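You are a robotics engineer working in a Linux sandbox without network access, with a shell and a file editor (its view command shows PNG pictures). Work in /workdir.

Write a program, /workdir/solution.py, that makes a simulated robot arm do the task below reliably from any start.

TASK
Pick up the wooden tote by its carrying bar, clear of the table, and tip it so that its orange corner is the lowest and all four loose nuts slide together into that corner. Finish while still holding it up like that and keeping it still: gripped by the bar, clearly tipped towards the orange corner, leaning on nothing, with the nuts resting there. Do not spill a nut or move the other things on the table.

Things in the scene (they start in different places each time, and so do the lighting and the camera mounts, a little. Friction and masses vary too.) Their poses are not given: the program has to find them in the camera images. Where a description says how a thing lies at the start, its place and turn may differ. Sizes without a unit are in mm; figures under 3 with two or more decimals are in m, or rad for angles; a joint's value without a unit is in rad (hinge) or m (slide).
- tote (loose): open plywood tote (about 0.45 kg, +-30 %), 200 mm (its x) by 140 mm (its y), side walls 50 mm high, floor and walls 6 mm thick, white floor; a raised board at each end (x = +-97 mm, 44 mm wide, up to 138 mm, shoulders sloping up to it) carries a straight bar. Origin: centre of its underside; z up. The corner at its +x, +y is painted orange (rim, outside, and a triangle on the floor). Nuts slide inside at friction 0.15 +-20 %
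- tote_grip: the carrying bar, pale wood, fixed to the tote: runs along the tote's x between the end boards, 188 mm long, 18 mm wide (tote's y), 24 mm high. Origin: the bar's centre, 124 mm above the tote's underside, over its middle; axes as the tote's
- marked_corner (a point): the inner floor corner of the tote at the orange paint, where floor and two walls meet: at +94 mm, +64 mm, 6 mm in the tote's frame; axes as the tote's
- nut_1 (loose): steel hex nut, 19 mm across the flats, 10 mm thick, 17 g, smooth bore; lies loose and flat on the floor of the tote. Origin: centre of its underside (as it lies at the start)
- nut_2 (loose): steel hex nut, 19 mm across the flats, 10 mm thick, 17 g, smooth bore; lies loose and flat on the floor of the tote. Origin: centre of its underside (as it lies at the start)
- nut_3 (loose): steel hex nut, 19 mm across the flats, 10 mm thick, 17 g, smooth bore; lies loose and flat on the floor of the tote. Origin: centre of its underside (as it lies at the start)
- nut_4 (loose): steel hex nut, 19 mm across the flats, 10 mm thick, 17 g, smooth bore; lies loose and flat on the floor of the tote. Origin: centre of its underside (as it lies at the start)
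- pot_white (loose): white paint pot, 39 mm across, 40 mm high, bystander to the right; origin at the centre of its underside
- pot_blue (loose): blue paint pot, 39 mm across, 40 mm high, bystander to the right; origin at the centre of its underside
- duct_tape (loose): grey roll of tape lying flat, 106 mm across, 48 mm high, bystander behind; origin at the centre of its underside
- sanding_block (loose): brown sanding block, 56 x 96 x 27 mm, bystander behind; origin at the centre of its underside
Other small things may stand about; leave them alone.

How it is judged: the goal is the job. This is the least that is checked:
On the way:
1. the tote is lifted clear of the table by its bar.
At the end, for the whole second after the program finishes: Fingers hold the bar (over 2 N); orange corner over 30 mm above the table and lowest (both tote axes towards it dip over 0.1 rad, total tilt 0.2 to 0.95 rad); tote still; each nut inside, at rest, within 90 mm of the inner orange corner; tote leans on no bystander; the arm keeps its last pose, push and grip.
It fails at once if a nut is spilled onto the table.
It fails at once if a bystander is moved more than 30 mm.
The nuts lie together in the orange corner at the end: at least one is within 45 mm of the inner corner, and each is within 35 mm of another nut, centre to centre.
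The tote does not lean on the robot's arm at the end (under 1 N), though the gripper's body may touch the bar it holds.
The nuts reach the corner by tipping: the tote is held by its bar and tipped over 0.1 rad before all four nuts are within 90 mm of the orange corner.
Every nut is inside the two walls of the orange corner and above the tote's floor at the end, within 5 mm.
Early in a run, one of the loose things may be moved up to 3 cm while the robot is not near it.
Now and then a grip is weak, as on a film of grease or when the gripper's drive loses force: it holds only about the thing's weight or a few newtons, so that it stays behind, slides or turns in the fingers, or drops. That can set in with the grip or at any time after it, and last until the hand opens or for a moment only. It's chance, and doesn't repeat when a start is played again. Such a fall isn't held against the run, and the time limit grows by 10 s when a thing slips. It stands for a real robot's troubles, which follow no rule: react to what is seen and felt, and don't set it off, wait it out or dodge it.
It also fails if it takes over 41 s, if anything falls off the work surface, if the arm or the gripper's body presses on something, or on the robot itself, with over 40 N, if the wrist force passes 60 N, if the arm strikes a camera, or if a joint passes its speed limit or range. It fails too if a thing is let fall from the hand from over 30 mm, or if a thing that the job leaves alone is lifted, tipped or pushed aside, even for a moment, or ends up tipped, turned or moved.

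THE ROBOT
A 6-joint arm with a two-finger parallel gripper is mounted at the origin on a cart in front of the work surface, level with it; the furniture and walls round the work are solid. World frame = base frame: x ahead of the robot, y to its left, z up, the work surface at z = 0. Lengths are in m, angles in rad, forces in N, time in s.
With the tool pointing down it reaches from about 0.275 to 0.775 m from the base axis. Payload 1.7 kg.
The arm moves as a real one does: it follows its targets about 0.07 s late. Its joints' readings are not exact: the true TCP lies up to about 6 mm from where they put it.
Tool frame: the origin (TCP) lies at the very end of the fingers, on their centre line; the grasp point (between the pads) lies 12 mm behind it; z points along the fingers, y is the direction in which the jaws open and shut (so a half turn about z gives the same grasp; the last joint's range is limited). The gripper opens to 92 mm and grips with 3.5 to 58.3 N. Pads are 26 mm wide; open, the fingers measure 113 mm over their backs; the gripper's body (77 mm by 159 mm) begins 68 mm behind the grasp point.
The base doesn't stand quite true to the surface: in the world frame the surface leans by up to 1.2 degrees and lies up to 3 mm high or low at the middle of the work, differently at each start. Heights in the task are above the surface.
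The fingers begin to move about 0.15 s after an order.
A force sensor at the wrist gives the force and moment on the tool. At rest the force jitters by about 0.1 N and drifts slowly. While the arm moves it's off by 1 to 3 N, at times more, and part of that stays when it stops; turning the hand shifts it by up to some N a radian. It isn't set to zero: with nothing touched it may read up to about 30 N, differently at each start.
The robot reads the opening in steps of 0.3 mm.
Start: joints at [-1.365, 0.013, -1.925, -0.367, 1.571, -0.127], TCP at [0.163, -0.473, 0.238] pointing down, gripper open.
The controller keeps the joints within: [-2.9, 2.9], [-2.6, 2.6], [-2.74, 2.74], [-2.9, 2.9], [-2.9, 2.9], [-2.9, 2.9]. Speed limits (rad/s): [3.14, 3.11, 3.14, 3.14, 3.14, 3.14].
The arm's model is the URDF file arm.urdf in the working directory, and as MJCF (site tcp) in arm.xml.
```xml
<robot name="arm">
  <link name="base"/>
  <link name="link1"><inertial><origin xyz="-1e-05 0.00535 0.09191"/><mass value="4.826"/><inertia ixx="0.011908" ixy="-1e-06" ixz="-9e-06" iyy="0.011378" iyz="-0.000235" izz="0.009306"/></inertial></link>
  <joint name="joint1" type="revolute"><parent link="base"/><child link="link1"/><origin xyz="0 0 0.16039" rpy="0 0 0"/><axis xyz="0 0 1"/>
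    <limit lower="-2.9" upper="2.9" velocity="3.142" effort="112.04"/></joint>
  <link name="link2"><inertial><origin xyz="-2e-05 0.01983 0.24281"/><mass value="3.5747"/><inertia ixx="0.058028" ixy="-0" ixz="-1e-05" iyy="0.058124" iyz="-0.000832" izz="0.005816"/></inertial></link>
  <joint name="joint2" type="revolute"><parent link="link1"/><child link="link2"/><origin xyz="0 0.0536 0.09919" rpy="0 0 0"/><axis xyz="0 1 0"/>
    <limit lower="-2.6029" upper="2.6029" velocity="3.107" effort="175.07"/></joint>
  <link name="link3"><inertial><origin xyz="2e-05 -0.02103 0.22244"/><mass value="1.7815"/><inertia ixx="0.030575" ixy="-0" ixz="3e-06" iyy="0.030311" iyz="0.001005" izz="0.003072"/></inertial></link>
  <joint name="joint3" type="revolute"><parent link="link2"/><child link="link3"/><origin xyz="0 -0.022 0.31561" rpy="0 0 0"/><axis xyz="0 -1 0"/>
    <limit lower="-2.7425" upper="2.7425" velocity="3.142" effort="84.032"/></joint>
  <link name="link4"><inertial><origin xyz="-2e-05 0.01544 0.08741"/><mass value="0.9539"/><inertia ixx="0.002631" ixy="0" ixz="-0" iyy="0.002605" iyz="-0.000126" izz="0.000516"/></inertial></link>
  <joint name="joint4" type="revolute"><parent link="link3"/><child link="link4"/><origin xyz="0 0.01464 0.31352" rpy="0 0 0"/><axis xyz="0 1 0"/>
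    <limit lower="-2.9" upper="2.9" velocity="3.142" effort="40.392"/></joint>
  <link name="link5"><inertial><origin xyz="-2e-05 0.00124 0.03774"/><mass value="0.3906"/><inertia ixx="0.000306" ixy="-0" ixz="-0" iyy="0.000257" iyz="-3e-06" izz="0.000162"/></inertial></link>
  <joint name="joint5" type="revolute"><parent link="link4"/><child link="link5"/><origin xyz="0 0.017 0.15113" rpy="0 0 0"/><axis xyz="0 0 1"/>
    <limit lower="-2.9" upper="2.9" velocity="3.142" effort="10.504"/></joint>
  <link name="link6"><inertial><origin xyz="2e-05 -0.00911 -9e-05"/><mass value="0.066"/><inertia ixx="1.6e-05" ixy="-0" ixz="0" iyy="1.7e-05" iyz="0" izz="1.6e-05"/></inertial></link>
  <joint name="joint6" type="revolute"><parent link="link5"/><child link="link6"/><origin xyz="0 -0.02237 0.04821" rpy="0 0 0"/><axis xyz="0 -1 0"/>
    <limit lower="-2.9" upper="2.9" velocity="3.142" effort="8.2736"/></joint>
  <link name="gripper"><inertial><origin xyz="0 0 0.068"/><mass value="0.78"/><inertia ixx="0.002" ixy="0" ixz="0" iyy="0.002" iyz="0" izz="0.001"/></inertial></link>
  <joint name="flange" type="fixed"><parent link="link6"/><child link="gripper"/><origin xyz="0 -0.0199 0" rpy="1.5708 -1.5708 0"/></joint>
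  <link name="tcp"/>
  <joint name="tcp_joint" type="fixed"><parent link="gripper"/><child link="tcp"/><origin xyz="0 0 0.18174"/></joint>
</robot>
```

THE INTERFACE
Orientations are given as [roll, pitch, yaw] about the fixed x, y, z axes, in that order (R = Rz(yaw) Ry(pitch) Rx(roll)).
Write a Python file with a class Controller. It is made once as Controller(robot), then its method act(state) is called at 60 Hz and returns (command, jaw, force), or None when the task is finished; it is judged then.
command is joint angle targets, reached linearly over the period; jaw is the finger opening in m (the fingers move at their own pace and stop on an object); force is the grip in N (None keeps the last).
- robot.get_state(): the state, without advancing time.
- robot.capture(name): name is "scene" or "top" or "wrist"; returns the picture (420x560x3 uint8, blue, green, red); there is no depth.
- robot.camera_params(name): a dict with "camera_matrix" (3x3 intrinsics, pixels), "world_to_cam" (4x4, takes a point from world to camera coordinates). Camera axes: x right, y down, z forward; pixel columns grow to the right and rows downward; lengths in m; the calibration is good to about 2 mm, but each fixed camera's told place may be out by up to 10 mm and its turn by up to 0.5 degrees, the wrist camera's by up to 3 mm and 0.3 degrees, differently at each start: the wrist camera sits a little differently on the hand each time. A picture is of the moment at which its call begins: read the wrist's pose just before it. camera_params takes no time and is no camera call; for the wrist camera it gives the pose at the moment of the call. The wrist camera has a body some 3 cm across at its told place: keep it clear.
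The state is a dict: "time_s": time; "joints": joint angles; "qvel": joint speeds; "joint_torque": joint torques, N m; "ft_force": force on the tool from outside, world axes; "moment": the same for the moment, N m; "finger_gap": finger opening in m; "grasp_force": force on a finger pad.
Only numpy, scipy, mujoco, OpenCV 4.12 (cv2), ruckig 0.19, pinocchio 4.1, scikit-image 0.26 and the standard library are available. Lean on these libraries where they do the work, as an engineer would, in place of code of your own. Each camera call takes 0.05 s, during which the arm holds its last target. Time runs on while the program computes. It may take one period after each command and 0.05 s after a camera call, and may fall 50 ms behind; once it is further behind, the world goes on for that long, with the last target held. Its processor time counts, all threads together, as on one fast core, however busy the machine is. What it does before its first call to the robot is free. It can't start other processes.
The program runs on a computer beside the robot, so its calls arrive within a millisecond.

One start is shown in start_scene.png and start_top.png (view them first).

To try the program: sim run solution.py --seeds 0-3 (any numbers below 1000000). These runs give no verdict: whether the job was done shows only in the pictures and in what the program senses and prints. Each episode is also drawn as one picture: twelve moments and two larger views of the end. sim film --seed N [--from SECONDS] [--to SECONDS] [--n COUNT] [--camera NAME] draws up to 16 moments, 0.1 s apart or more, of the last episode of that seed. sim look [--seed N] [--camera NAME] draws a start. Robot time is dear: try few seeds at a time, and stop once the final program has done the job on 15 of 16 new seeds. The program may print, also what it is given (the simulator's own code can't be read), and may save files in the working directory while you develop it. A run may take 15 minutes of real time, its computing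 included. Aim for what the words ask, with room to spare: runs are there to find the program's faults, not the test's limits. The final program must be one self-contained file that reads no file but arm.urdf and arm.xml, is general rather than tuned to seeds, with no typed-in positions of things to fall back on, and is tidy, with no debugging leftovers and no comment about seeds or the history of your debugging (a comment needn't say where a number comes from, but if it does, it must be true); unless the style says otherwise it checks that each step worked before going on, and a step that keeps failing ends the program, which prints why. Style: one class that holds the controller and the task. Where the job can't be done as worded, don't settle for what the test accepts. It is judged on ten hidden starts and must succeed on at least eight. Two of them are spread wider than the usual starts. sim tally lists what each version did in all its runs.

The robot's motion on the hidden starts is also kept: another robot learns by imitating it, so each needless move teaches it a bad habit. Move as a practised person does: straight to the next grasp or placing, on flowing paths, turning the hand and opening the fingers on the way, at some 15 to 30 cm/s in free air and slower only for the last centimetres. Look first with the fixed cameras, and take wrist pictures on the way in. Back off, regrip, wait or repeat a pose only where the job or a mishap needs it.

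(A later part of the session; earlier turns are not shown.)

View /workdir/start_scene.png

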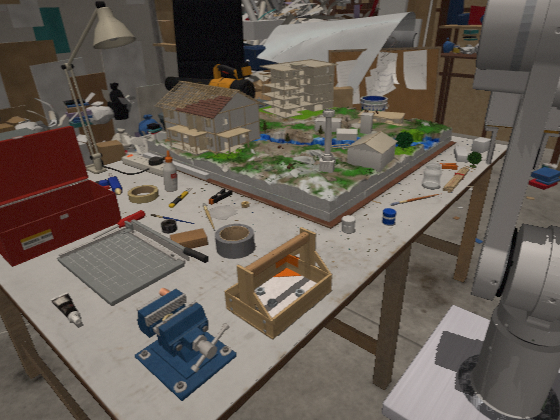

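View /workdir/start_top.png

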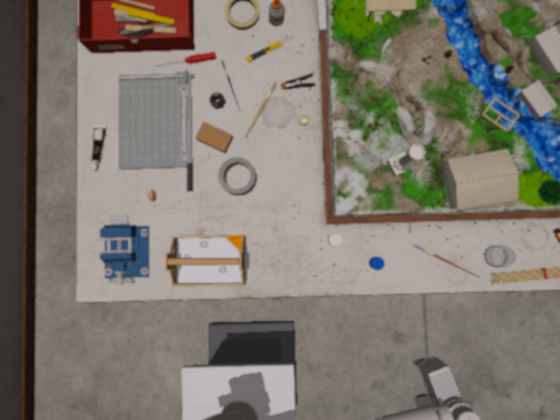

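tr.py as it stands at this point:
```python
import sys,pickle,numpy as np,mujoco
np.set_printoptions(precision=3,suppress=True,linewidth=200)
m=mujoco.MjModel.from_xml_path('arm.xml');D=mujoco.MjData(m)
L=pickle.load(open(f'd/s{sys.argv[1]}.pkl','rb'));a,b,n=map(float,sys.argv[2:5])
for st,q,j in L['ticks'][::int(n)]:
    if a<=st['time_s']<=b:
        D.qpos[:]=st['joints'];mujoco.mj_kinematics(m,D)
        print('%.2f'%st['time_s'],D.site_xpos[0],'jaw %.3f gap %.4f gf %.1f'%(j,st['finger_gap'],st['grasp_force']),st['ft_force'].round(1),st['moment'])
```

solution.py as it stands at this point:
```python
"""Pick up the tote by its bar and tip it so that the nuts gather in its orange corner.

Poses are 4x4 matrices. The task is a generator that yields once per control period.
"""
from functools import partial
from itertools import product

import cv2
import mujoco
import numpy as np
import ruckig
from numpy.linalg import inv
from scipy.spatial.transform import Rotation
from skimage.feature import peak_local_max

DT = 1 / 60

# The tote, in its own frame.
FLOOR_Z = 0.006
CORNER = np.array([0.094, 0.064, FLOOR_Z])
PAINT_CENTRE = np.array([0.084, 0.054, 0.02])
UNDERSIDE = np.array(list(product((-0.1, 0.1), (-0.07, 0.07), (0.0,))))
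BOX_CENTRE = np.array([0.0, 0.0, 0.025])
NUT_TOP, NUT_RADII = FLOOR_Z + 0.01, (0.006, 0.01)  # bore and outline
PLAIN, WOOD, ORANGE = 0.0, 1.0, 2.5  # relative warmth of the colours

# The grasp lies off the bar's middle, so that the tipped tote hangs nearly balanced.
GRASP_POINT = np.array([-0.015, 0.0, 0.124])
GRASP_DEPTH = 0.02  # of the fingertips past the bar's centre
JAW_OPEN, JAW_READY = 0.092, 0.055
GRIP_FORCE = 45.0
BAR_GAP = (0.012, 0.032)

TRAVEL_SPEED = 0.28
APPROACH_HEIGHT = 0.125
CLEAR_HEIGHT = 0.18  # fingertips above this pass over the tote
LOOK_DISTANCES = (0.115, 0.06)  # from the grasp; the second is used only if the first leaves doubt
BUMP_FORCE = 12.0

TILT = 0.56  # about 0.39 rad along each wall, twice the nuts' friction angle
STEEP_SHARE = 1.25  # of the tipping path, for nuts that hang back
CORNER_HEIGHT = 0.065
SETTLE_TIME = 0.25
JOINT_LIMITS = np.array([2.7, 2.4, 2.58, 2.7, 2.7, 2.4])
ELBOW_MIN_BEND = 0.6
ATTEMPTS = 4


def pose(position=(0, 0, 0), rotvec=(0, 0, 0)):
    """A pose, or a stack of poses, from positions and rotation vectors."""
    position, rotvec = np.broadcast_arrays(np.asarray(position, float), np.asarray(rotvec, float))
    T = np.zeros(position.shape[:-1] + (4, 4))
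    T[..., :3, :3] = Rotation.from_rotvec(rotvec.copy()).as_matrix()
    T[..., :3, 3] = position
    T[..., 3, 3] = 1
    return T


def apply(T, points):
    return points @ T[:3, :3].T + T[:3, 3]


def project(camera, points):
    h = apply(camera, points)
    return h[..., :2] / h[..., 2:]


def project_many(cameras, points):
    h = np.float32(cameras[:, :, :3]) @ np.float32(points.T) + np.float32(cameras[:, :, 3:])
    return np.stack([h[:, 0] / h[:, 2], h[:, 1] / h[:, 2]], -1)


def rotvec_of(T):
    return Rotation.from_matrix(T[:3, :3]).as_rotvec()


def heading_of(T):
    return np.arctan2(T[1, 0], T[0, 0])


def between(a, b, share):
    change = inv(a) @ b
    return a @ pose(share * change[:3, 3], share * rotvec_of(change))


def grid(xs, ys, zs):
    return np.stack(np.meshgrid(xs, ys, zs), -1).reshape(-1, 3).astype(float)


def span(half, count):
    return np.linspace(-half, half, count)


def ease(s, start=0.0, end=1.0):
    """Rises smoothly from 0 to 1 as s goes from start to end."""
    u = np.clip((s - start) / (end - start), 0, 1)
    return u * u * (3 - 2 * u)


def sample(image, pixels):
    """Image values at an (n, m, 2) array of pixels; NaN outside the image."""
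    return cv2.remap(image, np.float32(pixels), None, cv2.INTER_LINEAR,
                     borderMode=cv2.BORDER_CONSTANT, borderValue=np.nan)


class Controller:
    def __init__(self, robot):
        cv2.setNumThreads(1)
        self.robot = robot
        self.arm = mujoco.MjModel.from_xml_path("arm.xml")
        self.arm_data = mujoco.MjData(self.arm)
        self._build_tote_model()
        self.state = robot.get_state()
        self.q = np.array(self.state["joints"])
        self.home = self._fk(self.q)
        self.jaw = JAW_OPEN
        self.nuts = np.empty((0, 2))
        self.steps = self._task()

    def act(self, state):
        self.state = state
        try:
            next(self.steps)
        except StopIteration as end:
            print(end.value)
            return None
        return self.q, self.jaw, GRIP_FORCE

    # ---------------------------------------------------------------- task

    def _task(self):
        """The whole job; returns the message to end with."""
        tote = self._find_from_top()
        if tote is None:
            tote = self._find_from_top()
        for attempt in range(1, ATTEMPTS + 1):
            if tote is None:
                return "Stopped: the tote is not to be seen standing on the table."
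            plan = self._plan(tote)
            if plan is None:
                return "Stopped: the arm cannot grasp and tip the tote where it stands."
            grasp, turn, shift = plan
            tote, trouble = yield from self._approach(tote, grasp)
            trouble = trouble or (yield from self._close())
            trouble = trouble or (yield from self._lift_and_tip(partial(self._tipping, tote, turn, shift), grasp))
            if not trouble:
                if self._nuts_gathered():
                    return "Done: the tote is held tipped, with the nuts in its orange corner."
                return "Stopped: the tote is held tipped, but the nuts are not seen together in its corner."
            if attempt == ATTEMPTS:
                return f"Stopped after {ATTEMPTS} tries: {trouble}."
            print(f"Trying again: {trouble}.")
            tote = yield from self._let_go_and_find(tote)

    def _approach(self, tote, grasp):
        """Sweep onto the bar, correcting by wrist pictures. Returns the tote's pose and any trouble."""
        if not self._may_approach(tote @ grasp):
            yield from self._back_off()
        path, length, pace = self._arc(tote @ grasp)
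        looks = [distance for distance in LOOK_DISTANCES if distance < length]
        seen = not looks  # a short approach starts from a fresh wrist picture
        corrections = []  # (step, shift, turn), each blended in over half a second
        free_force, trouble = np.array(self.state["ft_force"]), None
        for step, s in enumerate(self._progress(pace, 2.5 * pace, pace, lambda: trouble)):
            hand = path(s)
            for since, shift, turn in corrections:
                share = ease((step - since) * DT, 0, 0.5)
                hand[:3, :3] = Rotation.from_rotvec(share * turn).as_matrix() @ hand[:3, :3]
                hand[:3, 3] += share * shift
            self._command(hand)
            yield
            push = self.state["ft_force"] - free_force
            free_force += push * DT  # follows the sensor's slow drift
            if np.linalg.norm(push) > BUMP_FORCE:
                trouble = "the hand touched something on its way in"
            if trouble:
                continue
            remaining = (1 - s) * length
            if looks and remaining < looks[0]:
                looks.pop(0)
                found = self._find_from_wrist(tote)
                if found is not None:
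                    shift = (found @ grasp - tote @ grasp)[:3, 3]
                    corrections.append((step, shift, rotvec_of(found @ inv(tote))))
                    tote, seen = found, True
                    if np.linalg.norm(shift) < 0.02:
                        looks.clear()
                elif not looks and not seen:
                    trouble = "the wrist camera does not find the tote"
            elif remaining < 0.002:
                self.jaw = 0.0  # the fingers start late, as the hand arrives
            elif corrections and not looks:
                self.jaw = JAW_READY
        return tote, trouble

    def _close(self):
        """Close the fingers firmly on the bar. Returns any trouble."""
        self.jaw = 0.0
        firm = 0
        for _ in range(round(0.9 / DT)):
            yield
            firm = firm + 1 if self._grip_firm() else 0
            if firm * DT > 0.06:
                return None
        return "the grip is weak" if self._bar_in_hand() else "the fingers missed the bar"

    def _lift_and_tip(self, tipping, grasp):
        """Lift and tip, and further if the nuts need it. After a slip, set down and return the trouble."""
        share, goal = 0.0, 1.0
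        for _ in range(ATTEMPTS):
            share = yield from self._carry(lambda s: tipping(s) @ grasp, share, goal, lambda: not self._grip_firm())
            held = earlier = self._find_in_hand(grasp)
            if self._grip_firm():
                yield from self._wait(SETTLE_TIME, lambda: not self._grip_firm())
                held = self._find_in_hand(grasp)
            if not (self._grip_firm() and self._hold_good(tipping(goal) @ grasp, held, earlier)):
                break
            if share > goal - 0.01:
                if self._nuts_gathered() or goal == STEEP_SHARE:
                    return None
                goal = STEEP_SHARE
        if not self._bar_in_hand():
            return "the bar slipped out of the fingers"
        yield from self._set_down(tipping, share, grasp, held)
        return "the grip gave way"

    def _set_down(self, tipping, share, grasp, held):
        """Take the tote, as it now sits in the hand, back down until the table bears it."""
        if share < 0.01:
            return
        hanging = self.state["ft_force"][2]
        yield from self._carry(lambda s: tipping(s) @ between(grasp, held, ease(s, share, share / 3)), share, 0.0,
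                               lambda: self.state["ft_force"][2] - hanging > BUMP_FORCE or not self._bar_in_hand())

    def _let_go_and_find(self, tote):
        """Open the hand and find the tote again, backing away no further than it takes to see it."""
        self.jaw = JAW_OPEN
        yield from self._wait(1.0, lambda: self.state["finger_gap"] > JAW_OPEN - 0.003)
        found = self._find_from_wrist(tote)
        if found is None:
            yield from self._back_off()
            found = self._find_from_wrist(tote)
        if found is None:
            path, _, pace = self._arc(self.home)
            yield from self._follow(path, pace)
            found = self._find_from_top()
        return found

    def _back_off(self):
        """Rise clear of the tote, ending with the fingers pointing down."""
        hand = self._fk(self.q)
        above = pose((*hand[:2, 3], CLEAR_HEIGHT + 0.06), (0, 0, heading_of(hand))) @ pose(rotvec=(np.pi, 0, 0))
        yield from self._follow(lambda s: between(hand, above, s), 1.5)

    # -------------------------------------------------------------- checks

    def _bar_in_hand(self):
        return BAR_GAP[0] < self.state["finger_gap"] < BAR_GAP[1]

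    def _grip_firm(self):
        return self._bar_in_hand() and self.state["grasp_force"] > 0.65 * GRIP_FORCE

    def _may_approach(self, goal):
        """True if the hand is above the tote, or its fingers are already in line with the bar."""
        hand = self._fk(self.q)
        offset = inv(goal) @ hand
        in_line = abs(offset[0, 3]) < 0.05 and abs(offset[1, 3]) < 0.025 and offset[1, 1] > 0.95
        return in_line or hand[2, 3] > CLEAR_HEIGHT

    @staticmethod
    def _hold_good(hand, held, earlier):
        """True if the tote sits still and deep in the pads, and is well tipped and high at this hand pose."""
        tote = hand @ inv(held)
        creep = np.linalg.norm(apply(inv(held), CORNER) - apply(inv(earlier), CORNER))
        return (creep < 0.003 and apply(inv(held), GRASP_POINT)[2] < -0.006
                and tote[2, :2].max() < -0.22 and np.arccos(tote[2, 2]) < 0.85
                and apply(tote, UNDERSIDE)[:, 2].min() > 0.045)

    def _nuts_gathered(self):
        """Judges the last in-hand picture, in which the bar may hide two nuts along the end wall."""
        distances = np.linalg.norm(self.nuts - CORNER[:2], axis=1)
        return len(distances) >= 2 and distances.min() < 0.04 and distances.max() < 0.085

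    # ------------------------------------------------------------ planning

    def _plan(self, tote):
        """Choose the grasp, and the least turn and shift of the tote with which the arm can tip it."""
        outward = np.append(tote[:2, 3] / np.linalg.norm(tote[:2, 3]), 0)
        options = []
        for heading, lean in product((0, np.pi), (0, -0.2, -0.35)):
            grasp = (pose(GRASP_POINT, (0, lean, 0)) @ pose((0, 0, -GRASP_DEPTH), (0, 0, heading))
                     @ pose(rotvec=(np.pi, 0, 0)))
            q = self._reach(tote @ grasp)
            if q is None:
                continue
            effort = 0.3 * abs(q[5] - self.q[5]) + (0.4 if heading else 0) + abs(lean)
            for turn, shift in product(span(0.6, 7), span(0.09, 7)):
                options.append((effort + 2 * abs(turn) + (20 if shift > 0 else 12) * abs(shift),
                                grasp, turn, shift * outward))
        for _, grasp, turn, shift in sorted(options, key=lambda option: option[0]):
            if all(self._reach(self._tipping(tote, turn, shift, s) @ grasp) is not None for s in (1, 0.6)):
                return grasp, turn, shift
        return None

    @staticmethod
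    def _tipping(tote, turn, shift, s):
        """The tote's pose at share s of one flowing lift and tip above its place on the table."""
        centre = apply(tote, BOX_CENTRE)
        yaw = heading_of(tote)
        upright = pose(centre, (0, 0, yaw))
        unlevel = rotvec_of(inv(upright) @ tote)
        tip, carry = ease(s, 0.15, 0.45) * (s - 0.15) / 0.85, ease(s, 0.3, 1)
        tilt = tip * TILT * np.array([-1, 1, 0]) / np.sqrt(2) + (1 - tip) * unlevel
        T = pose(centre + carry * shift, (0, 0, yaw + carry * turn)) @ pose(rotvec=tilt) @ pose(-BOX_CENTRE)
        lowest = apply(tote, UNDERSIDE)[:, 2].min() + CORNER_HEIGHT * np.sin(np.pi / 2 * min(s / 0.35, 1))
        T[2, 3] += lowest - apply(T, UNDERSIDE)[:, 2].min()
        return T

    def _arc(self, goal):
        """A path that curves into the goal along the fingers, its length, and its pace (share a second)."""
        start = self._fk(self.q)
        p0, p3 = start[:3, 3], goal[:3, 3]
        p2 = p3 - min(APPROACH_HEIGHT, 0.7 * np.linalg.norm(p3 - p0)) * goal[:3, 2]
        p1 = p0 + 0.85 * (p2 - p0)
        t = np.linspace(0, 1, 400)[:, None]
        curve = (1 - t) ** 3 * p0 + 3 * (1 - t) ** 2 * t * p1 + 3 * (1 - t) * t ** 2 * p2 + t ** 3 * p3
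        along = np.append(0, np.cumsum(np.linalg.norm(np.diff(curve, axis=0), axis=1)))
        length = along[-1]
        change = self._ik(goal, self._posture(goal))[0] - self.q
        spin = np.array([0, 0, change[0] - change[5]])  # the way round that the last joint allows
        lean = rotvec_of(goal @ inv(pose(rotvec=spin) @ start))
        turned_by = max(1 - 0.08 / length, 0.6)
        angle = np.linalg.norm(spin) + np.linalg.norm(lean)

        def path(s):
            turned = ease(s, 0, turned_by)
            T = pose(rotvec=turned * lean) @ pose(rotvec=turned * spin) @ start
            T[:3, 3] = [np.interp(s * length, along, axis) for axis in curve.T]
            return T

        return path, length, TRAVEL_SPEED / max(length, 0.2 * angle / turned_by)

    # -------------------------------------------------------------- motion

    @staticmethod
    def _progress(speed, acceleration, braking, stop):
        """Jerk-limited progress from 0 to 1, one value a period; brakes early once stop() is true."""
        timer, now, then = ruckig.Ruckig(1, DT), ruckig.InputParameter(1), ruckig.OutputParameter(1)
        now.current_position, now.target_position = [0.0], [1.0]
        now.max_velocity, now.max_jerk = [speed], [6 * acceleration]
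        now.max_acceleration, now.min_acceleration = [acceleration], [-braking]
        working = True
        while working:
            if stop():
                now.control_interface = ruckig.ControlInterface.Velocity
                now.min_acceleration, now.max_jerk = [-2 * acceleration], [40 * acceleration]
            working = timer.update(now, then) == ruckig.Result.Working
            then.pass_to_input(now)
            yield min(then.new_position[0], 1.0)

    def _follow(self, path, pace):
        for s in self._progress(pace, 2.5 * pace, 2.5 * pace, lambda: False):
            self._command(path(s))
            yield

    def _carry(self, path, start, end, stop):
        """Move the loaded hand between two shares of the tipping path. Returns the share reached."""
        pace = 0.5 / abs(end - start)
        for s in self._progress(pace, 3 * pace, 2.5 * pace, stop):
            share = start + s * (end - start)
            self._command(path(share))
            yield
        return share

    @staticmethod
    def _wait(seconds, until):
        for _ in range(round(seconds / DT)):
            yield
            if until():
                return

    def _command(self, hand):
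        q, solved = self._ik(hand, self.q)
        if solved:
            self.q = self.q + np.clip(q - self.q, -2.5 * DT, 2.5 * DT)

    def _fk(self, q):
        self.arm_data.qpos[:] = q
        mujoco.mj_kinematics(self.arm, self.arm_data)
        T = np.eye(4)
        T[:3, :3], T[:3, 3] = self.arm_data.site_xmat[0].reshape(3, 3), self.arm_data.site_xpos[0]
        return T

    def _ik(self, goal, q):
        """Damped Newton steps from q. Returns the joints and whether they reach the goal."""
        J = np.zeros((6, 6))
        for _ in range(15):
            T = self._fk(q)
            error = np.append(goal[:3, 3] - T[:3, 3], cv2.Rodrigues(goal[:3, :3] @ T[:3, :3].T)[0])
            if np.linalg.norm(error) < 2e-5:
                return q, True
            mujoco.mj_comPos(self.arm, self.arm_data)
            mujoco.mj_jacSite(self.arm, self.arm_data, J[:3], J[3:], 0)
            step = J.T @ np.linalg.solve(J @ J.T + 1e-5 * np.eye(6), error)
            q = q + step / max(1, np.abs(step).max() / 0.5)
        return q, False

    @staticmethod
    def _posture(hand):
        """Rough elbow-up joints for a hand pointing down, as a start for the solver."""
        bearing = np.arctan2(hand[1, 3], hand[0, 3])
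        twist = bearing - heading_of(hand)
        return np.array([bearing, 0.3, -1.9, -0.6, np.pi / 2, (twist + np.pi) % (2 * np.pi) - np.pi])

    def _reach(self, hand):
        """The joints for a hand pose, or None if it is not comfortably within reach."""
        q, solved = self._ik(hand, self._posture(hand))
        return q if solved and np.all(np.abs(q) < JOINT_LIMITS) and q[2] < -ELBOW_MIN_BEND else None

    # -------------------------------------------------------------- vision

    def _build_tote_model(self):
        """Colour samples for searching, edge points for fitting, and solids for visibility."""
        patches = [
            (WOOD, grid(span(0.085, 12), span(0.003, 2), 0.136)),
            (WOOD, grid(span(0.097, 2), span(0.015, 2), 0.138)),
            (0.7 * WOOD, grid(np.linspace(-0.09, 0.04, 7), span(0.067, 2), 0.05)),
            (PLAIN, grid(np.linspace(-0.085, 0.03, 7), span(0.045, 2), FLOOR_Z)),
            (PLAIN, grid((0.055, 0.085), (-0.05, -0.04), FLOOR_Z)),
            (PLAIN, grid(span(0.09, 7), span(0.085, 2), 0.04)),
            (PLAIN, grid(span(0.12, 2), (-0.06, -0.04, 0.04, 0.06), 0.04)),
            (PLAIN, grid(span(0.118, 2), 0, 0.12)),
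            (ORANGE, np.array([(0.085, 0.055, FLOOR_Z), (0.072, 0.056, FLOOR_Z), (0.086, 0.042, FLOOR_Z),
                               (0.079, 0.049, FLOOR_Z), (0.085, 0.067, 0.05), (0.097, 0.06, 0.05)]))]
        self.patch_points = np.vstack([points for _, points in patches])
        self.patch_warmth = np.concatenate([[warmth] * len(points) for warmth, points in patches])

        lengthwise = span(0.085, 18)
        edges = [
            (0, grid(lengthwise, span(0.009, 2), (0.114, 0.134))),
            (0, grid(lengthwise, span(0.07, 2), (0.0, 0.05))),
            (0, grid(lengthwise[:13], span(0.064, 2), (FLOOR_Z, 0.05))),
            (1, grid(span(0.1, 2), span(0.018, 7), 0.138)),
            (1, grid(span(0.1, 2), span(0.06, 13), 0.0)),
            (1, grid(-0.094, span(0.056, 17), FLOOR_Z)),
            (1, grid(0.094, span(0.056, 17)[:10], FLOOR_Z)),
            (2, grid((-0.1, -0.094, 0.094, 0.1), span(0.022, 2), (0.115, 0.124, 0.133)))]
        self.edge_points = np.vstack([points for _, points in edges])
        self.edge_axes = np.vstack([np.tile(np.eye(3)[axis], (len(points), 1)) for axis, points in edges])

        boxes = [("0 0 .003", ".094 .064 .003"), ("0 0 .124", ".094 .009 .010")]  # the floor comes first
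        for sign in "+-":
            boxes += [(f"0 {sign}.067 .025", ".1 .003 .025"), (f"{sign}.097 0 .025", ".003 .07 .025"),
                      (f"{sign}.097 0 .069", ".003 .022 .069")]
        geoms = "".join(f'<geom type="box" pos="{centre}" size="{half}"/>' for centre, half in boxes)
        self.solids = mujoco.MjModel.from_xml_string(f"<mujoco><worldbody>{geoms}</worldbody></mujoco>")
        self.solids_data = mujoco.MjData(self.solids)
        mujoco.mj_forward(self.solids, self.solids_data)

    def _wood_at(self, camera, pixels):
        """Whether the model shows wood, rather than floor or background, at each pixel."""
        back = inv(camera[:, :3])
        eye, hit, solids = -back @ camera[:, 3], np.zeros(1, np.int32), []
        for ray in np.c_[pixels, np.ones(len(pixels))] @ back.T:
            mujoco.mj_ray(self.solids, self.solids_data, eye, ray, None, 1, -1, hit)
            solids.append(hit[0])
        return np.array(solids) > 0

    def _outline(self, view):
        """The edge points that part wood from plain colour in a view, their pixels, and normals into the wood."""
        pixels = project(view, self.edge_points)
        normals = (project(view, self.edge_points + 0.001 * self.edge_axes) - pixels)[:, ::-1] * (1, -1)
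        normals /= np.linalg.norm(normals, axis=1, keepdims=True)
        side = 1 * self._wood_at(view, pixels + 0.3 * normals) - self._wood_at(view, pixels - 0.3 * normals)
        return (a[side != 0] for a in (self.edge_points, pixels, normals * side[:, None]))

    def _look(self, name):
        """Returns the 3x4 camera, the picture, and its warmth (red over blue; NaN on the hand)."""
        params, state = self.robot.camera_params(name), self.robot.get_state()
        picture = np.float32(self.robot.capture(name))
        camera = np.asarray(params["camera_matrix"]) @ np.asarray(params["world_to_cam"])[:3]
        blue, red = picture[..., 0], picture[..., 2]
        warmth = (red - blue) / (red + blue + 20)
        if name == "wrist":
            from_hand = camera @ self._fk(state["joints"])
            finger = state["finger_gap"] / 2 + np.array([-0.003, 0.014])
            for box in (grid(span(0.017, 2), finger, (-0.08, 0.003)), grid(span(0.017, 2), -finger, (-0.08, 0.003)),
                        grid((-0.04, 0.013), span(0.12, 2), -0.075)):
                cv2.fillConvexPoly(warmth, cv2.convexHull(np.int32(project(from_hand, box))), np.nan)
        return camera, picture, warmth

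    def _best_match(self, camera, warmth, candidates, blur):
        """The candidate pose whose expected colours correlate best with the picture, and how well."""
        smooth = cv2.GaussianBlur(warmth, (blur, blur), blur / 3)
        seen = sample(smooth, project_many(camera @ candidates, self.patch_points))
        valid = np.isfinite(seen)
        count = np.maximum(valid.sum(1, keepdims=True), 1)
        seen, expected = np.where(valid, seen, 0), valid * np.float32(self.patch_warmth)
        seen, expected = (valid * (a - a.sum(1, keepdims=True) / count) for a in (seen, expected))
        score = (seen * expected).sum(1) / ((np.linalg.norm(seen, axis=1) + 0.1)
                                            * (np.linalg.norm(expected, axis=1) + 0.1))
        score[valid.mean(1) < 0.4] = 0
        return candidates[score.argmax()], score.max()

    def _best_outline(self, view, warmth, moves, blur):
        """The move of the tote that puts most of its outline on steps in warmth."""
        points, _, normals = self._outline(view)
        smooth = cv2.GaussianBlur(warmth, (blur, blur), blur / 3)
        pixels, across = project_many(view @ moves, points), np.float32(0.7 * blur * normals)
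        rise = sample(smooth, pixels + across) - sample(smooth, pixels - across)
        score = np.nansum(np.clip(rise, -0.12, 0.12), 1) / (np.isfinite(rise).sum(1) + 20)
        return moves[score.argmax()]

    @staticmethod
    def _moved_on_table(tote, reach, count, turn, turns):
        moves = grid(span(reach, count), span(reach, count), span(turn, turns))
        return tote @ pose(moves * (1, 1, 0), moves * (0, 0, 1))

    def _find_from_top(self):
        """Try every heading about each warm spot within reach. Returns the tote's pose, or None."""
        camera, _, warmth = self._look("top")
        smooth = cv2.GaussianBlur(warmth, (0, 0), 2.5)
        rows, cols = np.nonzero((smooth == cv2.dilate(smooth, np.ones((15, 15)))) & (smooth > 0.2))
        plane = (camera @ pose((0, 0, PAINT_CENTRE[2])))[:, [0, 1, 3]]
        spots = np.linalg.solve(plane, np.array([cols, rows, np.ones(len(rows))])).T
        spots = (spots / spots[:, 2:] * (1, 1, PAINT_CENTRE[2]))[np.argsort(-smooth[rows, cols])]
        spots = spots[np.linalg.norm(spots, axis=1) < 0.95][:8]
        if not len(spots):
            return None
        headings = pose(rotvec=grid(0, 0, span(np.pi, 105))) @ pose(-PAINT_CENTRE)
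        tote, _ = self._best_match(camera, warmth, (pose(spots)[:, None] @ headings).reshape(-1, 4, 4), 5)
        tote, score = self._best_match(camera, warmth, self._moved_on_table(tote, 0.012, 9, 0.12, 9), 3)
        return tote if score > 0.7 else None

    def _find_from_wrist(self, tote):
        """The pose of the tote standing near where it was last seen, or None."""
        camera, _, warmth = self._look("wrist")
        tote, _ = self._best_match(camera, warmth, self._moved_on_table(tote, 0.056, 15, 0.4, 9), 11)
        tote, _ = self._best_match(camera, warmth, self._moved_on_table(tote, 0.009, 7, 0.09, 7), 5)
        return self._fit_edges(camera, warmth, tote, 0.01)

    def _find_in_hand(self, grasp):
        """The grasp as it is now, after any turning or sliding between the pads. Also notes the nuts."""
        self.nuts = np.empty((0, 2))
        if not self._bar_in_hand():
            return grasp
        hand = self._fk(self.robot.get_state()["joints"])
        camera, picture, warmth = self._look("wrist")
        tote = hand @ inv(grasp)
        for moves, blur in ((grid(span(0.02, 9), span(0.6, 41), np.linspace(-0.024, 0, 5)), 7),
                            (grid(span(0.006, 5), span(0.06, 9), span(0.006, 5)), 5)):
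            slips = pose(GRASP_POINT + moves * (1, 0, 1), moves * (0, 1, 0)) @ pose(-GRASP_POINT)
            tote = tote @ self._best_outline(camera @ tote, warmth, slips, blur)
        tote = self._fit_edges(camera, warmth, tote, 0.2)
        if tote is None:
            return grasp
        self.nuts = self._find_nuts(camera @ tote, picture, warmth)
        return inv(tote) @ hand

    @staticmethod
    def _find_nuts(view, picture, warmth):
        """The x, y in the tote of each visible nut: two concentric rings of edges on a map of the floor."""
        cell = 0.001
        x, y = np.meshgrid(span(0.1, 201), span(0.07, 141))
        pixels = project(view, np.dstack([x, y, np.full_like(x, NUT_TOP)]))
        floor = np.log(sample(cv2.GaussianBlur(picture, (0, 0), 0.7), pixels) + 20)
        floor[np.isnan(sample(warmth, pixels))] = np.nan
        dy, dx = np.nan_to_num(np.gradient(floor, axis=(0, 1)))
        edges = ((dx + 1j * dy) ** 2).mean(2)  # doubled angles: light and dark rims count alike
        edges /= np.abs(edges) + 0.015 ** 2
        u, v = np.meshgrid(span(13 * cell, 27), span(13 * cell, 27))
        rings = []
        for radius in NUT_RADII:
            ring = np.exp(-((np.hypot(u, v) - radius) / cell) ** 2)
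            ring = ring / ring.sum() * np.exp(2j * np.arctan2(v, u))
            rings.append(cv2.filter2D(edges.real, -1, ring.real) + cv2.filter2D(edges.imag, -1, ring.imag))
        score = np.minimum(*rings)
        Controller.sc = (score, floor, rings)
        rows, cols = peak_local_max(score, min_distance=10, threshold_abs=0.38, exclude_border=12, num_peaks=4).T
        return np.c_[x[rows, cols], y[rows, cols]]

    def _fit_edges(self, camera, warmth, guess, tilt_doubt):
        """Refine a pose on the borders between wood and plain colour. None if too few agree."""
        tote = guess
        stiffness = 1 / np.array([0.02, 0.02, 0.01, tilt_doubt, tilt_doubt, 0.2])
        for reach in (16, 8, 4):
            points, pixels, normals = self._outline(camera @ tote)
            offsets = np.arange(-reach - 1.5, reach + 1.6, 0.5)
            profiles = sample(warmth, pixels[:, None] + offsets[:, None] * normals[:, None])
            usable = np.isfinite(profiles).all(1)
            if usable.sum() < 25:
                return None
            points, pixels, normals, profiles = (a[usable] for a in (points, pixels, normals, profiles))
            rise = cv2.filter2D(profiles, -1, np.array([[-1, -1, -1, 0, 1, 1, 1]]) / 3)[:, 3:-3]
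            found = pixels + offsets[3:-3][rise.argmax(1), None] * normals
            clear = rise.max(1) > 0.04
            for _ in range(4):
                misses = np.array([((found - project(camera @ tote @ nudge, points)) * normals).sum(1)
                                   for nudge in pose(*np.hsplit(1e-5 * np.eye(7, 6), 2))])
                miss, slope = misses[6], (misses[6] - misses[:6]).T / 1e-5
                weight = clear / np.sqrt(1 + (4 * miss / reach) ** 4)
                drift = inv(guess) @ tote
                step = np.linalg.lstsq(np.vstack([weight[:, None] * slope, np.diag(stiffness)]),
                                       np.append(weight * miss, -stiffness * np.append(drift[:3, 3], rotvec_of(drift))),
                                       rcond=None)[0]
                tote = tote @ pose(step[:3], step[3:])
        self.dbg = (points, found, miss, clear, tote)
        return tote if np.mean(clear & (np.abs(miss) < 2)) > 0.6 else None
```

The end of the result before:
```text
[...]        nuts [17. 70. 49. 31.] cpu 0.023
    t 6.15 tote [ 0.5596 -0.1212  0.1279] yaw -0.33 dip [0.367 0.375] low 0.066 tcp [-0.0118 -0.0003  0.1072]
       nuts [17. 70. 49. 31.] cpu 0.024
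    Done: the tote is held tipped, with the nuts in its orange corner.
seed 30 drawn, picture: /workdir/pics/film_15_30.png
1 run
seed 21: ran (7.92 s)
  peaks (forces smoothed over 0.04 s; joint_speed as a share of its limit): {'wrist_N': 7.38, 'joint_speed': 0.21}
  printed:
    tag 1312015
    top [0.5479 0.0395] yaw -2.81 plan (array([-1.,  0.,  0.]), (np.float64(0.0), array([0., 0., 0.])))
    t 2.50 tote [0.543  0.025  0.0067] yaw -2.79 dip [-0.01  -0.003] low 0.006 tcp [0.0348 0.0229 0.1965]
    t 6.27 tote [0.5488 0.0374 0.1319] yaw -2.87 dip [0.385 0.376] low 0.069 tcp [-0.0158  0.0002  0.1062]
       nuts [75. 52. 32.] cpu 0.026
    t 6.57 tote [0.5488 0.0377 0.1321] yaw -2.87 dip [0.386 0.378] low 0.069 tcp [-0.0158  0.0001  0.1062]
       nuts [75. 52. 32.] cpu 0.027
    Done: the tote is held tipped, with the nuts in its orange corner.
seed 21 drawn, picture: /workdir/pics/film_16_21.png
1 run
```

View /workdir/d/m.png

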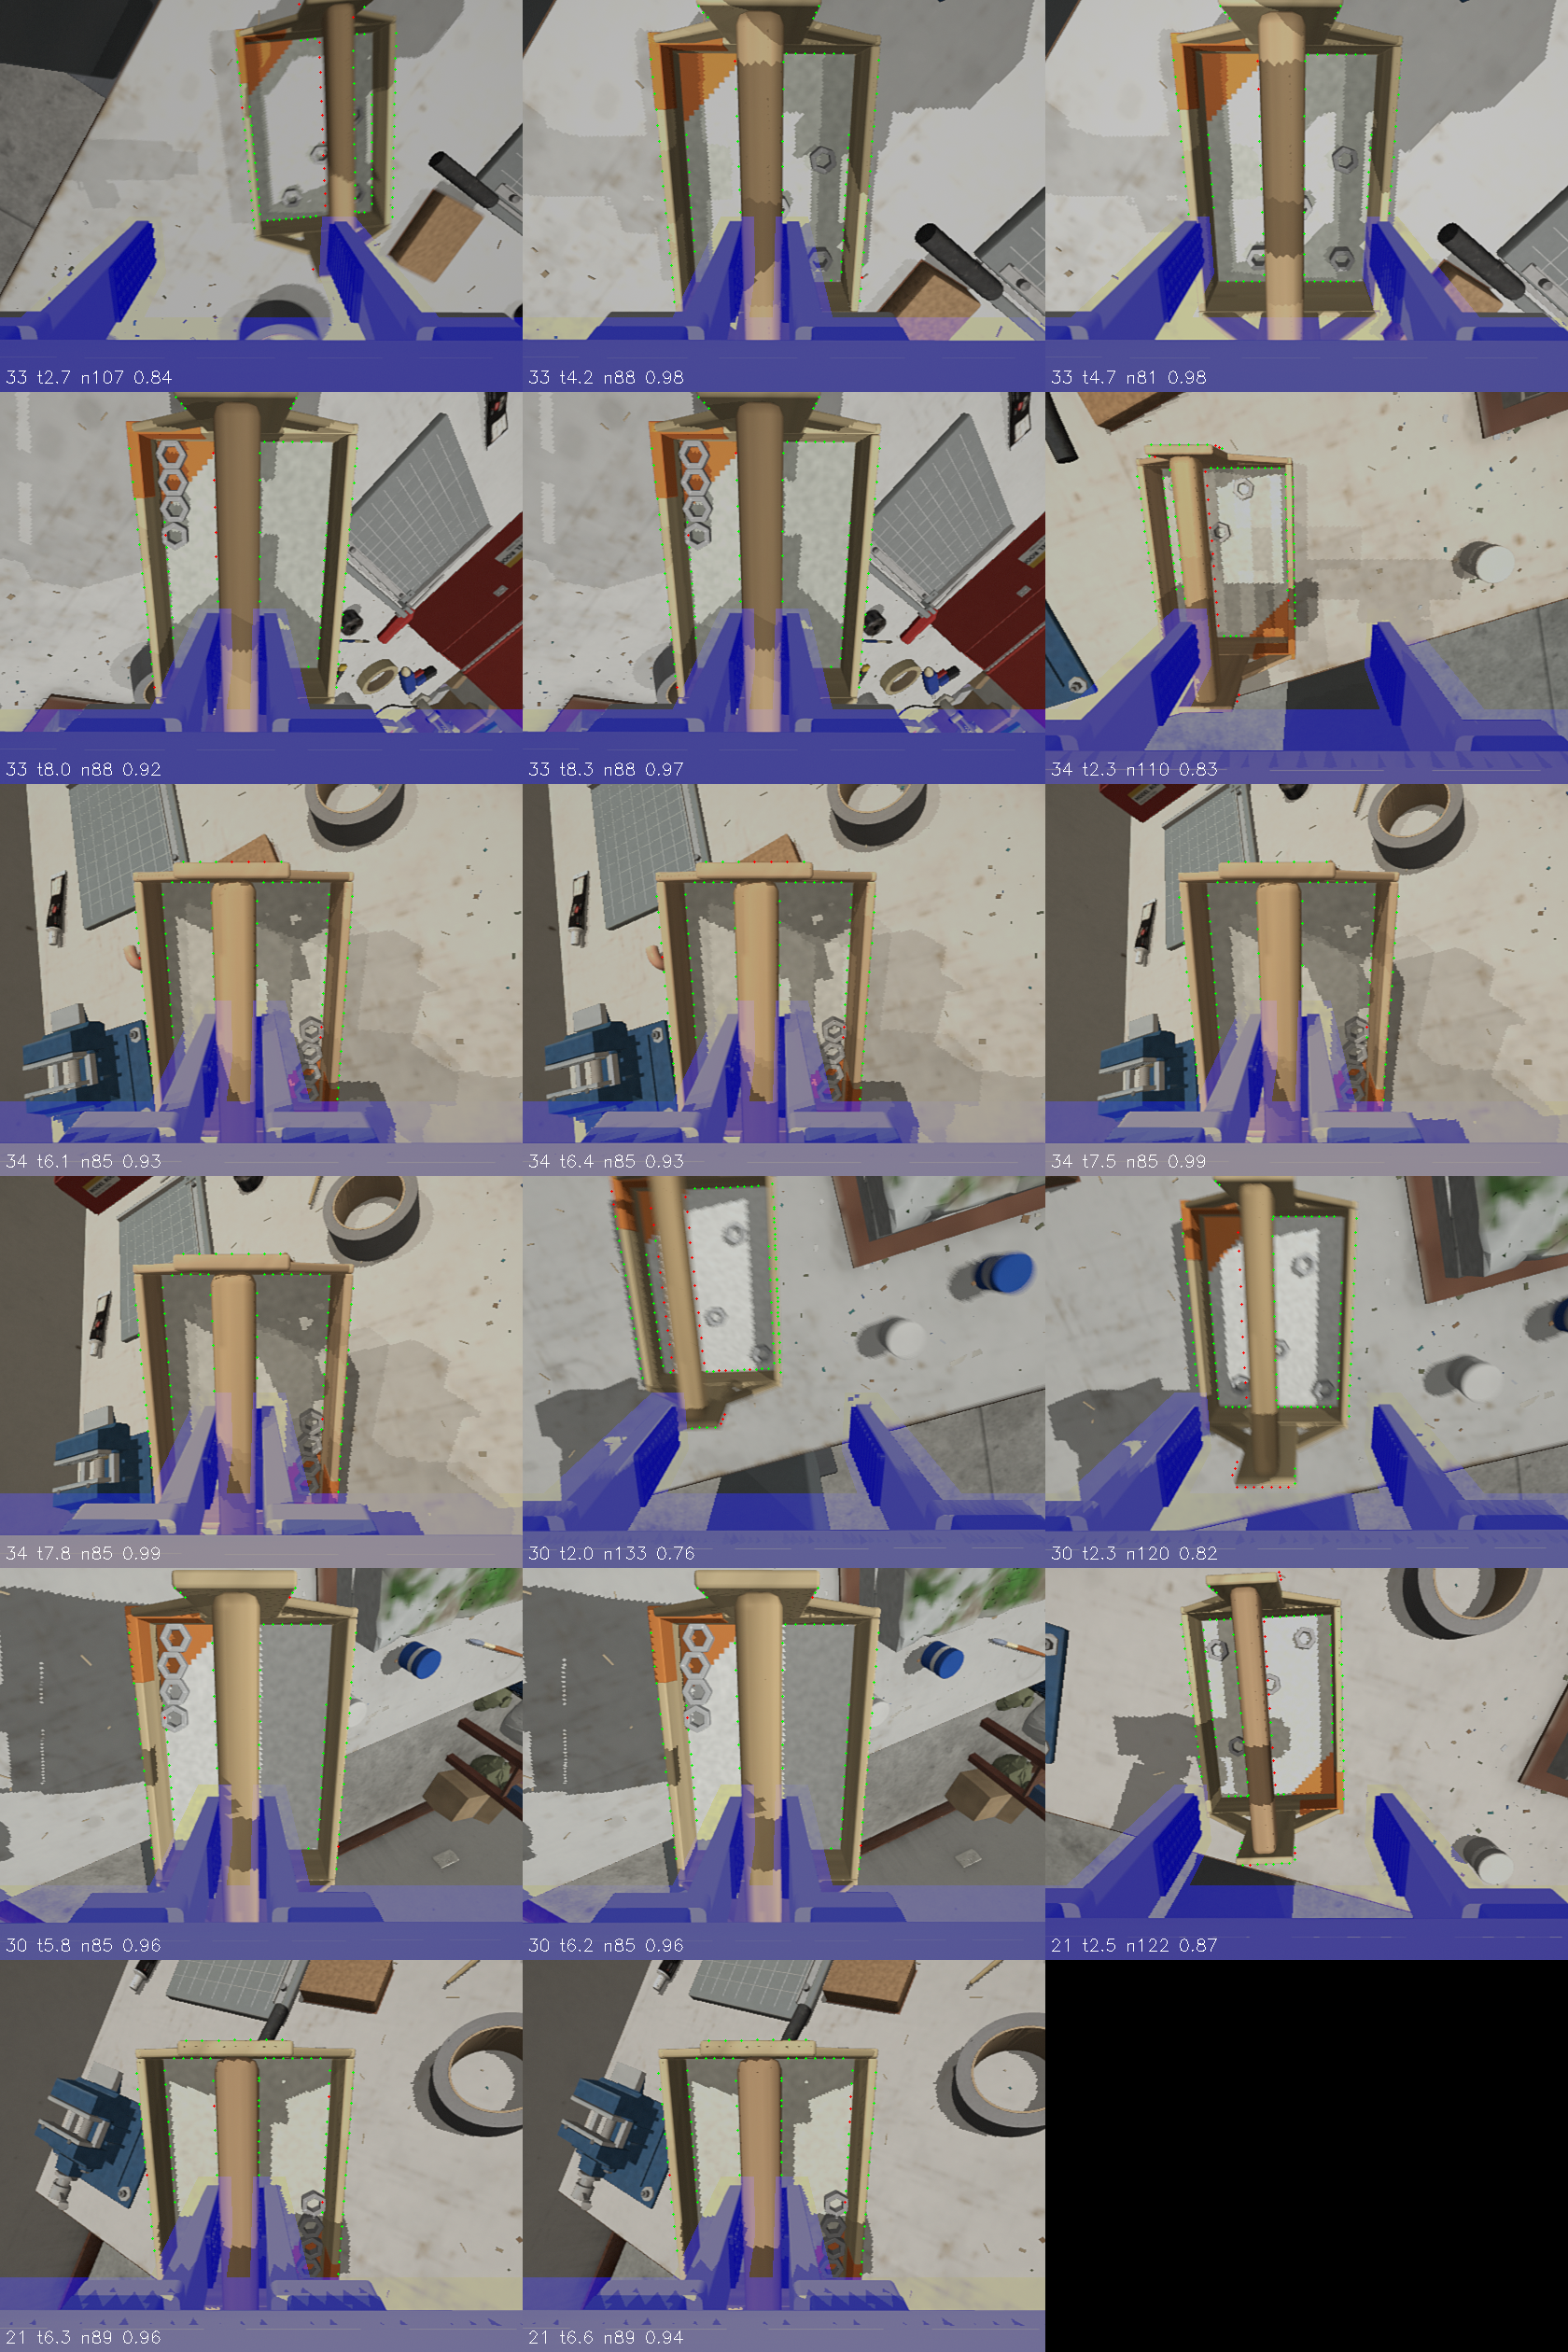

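```bash
cd /workdir; cat > ed.py <<'E'
s=open('solution.py').read()
def R(a,b):
    global s
    assert a in s,a
    s=s.replace(a,b)
R("        floor[np.isnan(sample(warmth, pixels))] = np.nan\n","")
R("(view, picture, warmth)","(view, picture)")
R("tote, picture, warmth)","tote, picture)")
R("(0.114, 0.134)","(0.1165, 0.1315)")
R('".094 .009 .010"','".094 .009 .0075"')
R("np.abs(miss) < 2)) > 0.6","np.abs(miss) < 2.5)) > 0.65")
R("if self._nuts_gathered() or goal == STEEP_SHARE:","if self._nuts_gathered() or goal == STEEP_SHARE or self._reach(tipping(STEEP_SHARE) @ grasp) is None:")
open('solution.py','w').write(s)
E
python3 ed.py; python3 off.py 0 1 2 3 4 5 6 7 8 9 10 21 30 33 34; python3 tr.py 33 3.8 5.8 4
```

View /workdir/d/m.png

```text
0 [-16.84   0.31 104.65] 0.111 4 [0.79 0.6  0.57 0.53 0.3  0.23] [0. 0. 0. 0. 0. 0. 0. 0. 0. 0.] [0. 0. 0. 0. 0. 0. 0. 0.]
1 [-16.    -2.44 104.95] 0.025 4 [0.69 0.61 0.58 0.49 0.33 0.2 ] [0. 0. 0. 0. 0. 0. 0. 0. 0. 0.] [0. 0. 0. 0. 0. 0. 0. 0.]
2 [-16.12   0.07 106.3 ] 0.029 4 [0.62 0.6  0.56 0.54 0.28 0.22] [0. 0. 0. 0. 0. 0. 0. 0. 0. 0.] [1. 1. 1. 1. 1. 1. 1. 1.]
3 [-15.83  -0.36 105.62] 0.024 4 [0.66 0.63 0.6  0.56 0.32 0.25] [0. 0. 0. 0. 0. 0. 0. 0. 0. 0.] [0. 0. 0. 0. 0. 0. 0. 0.]
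4 [-16.44  -0.45 104.92] 0.025 4 [0.79 0.69 0.59 0.52 0.29 0.22] [0. 0. 0. 0. 0. 0. 0. 0. 0. 0.] [0. 0. 0. 0. 0. 0. 0. 0.]
5 [-15.84   0.3  105.39] 0.026 4 [0.75 0.63 0.56 0.55 0.29 0.28] [0. 0. 0. 0. 0. 0. 0. 0. 0. 0.] [1. 1. 1. 1. 1. 1. 1. 1.]
6 [-16.06   0.57 106.15] 0.025 4 [0.75 0.73 0.64 0.6  0.3  0.25] [0. 0. 0. 0. 0. 0. 0. 0. 0. 0.] [0. 1. 1. 0. 0. 0. 0. 1.]
7 [-15.52  -1.   106.3 ] 0.028 4 [0.65 0.63 0.62 0.59 0.31 0.29] [0. 0. 0. 0. 0. 0. 0. 0. 0. 0.] [1. 1. 1. 1. 1. 1. 1. 1.]
8 [-16.16  -1.4  104.45] 0.025 4 [0.77 0.7  0.56 0.54 0.3  0.28] [0. 0. 0. 0. 0. 0. 0. 0. 0. 0.] [0. 0. 0. 0. 0. 0. 0. 0.]
9 [-16.47   1.07 104.66] 0.025 4 [0.72 0.65 0.57 0.51 0.27 0.25] [0. 0. 0. 0. 0. 0. 0. 0. 0. 0.] [1. 1. 1. 1. 1. 1. 1. 1.]
10 [-15.33  -2.37 106.16] 0.026 4 [0.73 0.73 0.66 0.64 0.27 0.24] [0. 0. 0. 0. 0. 0. 0. 0. 0. 0.] [0. 0. 0. 0. 0. 0. 0. 0.]
21 [-15.75   0.14 106.25] 0.025 4 [0.72 0.64 0.61 0.53 0.27 0.26] [0. 0. 0. 0. 0. 0. 0. 0. 0. 0.] [1. 1. 1. 1. 1. 1. 1. 1.]
30 [-11.86  -0.32 107.25] 0.027 4 [0.77 0.62 0.59 0.56 0.27 0.26] [0. 0. 0. 0. 0. 0. 0. 0. 0. 0.] [3. 3. 3. 3. 3. 3. 3. 3.]
33 [-16.93  -0.22 108.43] 0.028 4 [0.78 0.72 0.62 0.62 0.26 0.24] [0. 0. 0. 0. 0. 0. 0. 0. 0. 0.] [1. 1. 1. 1. 1. 1. 2. 1.]
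34 [-15.31   1.32 104.31] 0.029 4 [0.54 0.52 0.5  0.44 0.27 0.26] [0. 0. 0. 0. 0. 0. 0. 0. 0. 0.] [-1.  1.  1.  1.  1.  1.  1.  1.]
3.83 [0.554 0.059 0.107] jaw 0.000 gap 0.0344 gf 0.0 [ 0.6 -0.2  6.1] [ 0.063 -0.026 -0.007]
3.90 [0.554 0.059 0.107] jaw 0.000 gap 0.0179 gf 28.4 [-4.1 -5.4  8.6] [-0.841  0.903 -0.233]
3.97 [0.553 0.059 0.107] jaw 0.000 gap 0.0179 gf 45.0 [1.  0.3 4.2] [ 0.027 -0.064  0.   ]
4.03 [0.553 0.059 0.107] jaw 0.000 gap 0.0179 gf 45.0 [ 1.2 -0.1  4.2] [-0.004 -0.087 -0.002]
4.10 [0.553 0.059 0.107] jaw 0.000 gap 0.0179 gf 19.1 [0.5 0.  5.3] [-0.007  0.1   -0.025]
4.17 [0.553 0.059 0.107] jaw 0.000 gap 0.0179 gf 16.1 [ 1.7 -0.   5.5] [-0.003 -0.152 -0.024]
4.28 [0.553 0.059 0.106] jaw 0.092 gap 0.0179 gf 15.9 [2.1 0.5 7.5] [ 0.117 -0.173 -0.02 ]
4.35 [0.553 0.059 0.106] jaw 0.092 gap 0.0179 gf 15.9 [1.9 0.6 7.3] [ 0.128 -0.184 -0.02 ]
4.42 [0.553 0.059 0.106] jaw 0.092 gap 0.0210 gf 0.0 [ 0.5 -0.3  6.3] [ 0.062 -0.025 -0.006]
4.48 [0.553 0.059 0.106] jaw 0.092 gap 0.0344 gf 0.0 [ 0.7 -0.1  6. ] [ 0.072 -0.025 -0.009]
4.55 [0.553 0.059 0.107] jaw 0.092 gap 0.0510 gf 0.0 [ 0.6 -0.3  6.2] [ 0.064 -0.023 -0.007]
4.62 [0.553 0.059 0.107] jaw 0.092 gap 0.0686 gf 0.0 [ 0.4 -0.3  6.1] [ 0.066 -0.027 -0.002]
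4.68 [0.553 0.059 0.108] jaw 0.092 gap 0.0847 gf 0.0 [0.8 0.  5.9] [ 0.064 -0.028 -0.007]
4.80 [0.553 0.059 0.108] jaw 0.092 gap 0.0914 gf 0.0 [ 0.6 -0.   6.1] [ 0.064 -0.029 -0.004]
4.87 [0.553 0.059 0.108] jaw 0.092 gap 0.0917 gf 0.0 [0.6 0.  6. ] [ 0.064 -0.024 -0.001]
4.93 [0.553 0.059 0.108] jaw 0.000 gap 0.0919 gf 0.0 [ 0.6 -0.2  6.1] [ 0.065 -0.034 -0.002]
5.00 [0.552 0.059 0.108] jaw 0.000 gap 0.0919 gf 0.0 [ 0.4 -0.1  6.1] [ 0.068 -0.015 -0.004]
5.07 [0.552 0.06  0.108] jaw 0.000 gap 0.0919 gf 0.0 [0.7 0.3 6. ] [ 0.083 -0.02  -0.002]
5.13 [0.552 0.06  0.108] jaw 0.000 gap 0.0829 gf 0.0 [0.6 0.1 5.9] [ 0.069 -0.032 -0.004]
5.20 [0.552 0.06  0.108] jaw 0.000 gap 0.0673 gf 0.0 [0.7 0.  6.1] [ 0.071 -0.033  0.001]
5.27 [0.552 0.06  0.108] jaw 0.000 gap 0.0500 gf 0.0 [0.7 0.  6. ] [ 0.071 -0.025  0.001]
5.33 [0.552 0.06  0.108] jaw 0.000 gap 0.0324 gf 0.0 [ 0.8 -0.   6.1] [ 0.077 -0.029  0.001]
5.40 [0.552 0.06  0.108] jaw 0.000 gap 0.0179 gf 45.0 [0.2 0.4 6.2] [ 0.092 -0.028  0.008]
5.47 [0.552 0.06  0.108] jaw 0.000 gap 0.0179 gf 45.0 [-0.1  0.3  5.5] [0.114 0.069 0.011]
5.53 [0.552 0.06  0.108] jaw 0.000 gap 0.0179 gf 45.0 [-0.3  0.6  5. ] [0.116 0.116 0.014]
5.60 [0.552 0.06  0.108] jaw 0.000 gap 0.0179 gf 45.0 [-0.2  0.3  4.9] [0.11  0.127 0.016]
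5.67 [0.552 0.06  0.108] jaw 0.000 gap 0.0179 gf 45.0 [1.9 0.4 7.4] [ 0.088 -0.34   0.006]
5.73 [0.551 0.06  0.108] jaw 0.000 gap 0.0179 gf 45.0 [1.  0.4 1.4] [ 0.06  -0.428  0.012]
5.80 [0.549 0.06  0.111] jaw 0.000 gap 0.0179 gf 45.0 [-0.1  0.4 -1.2] [ 0.156  0.065 -0.008]
```

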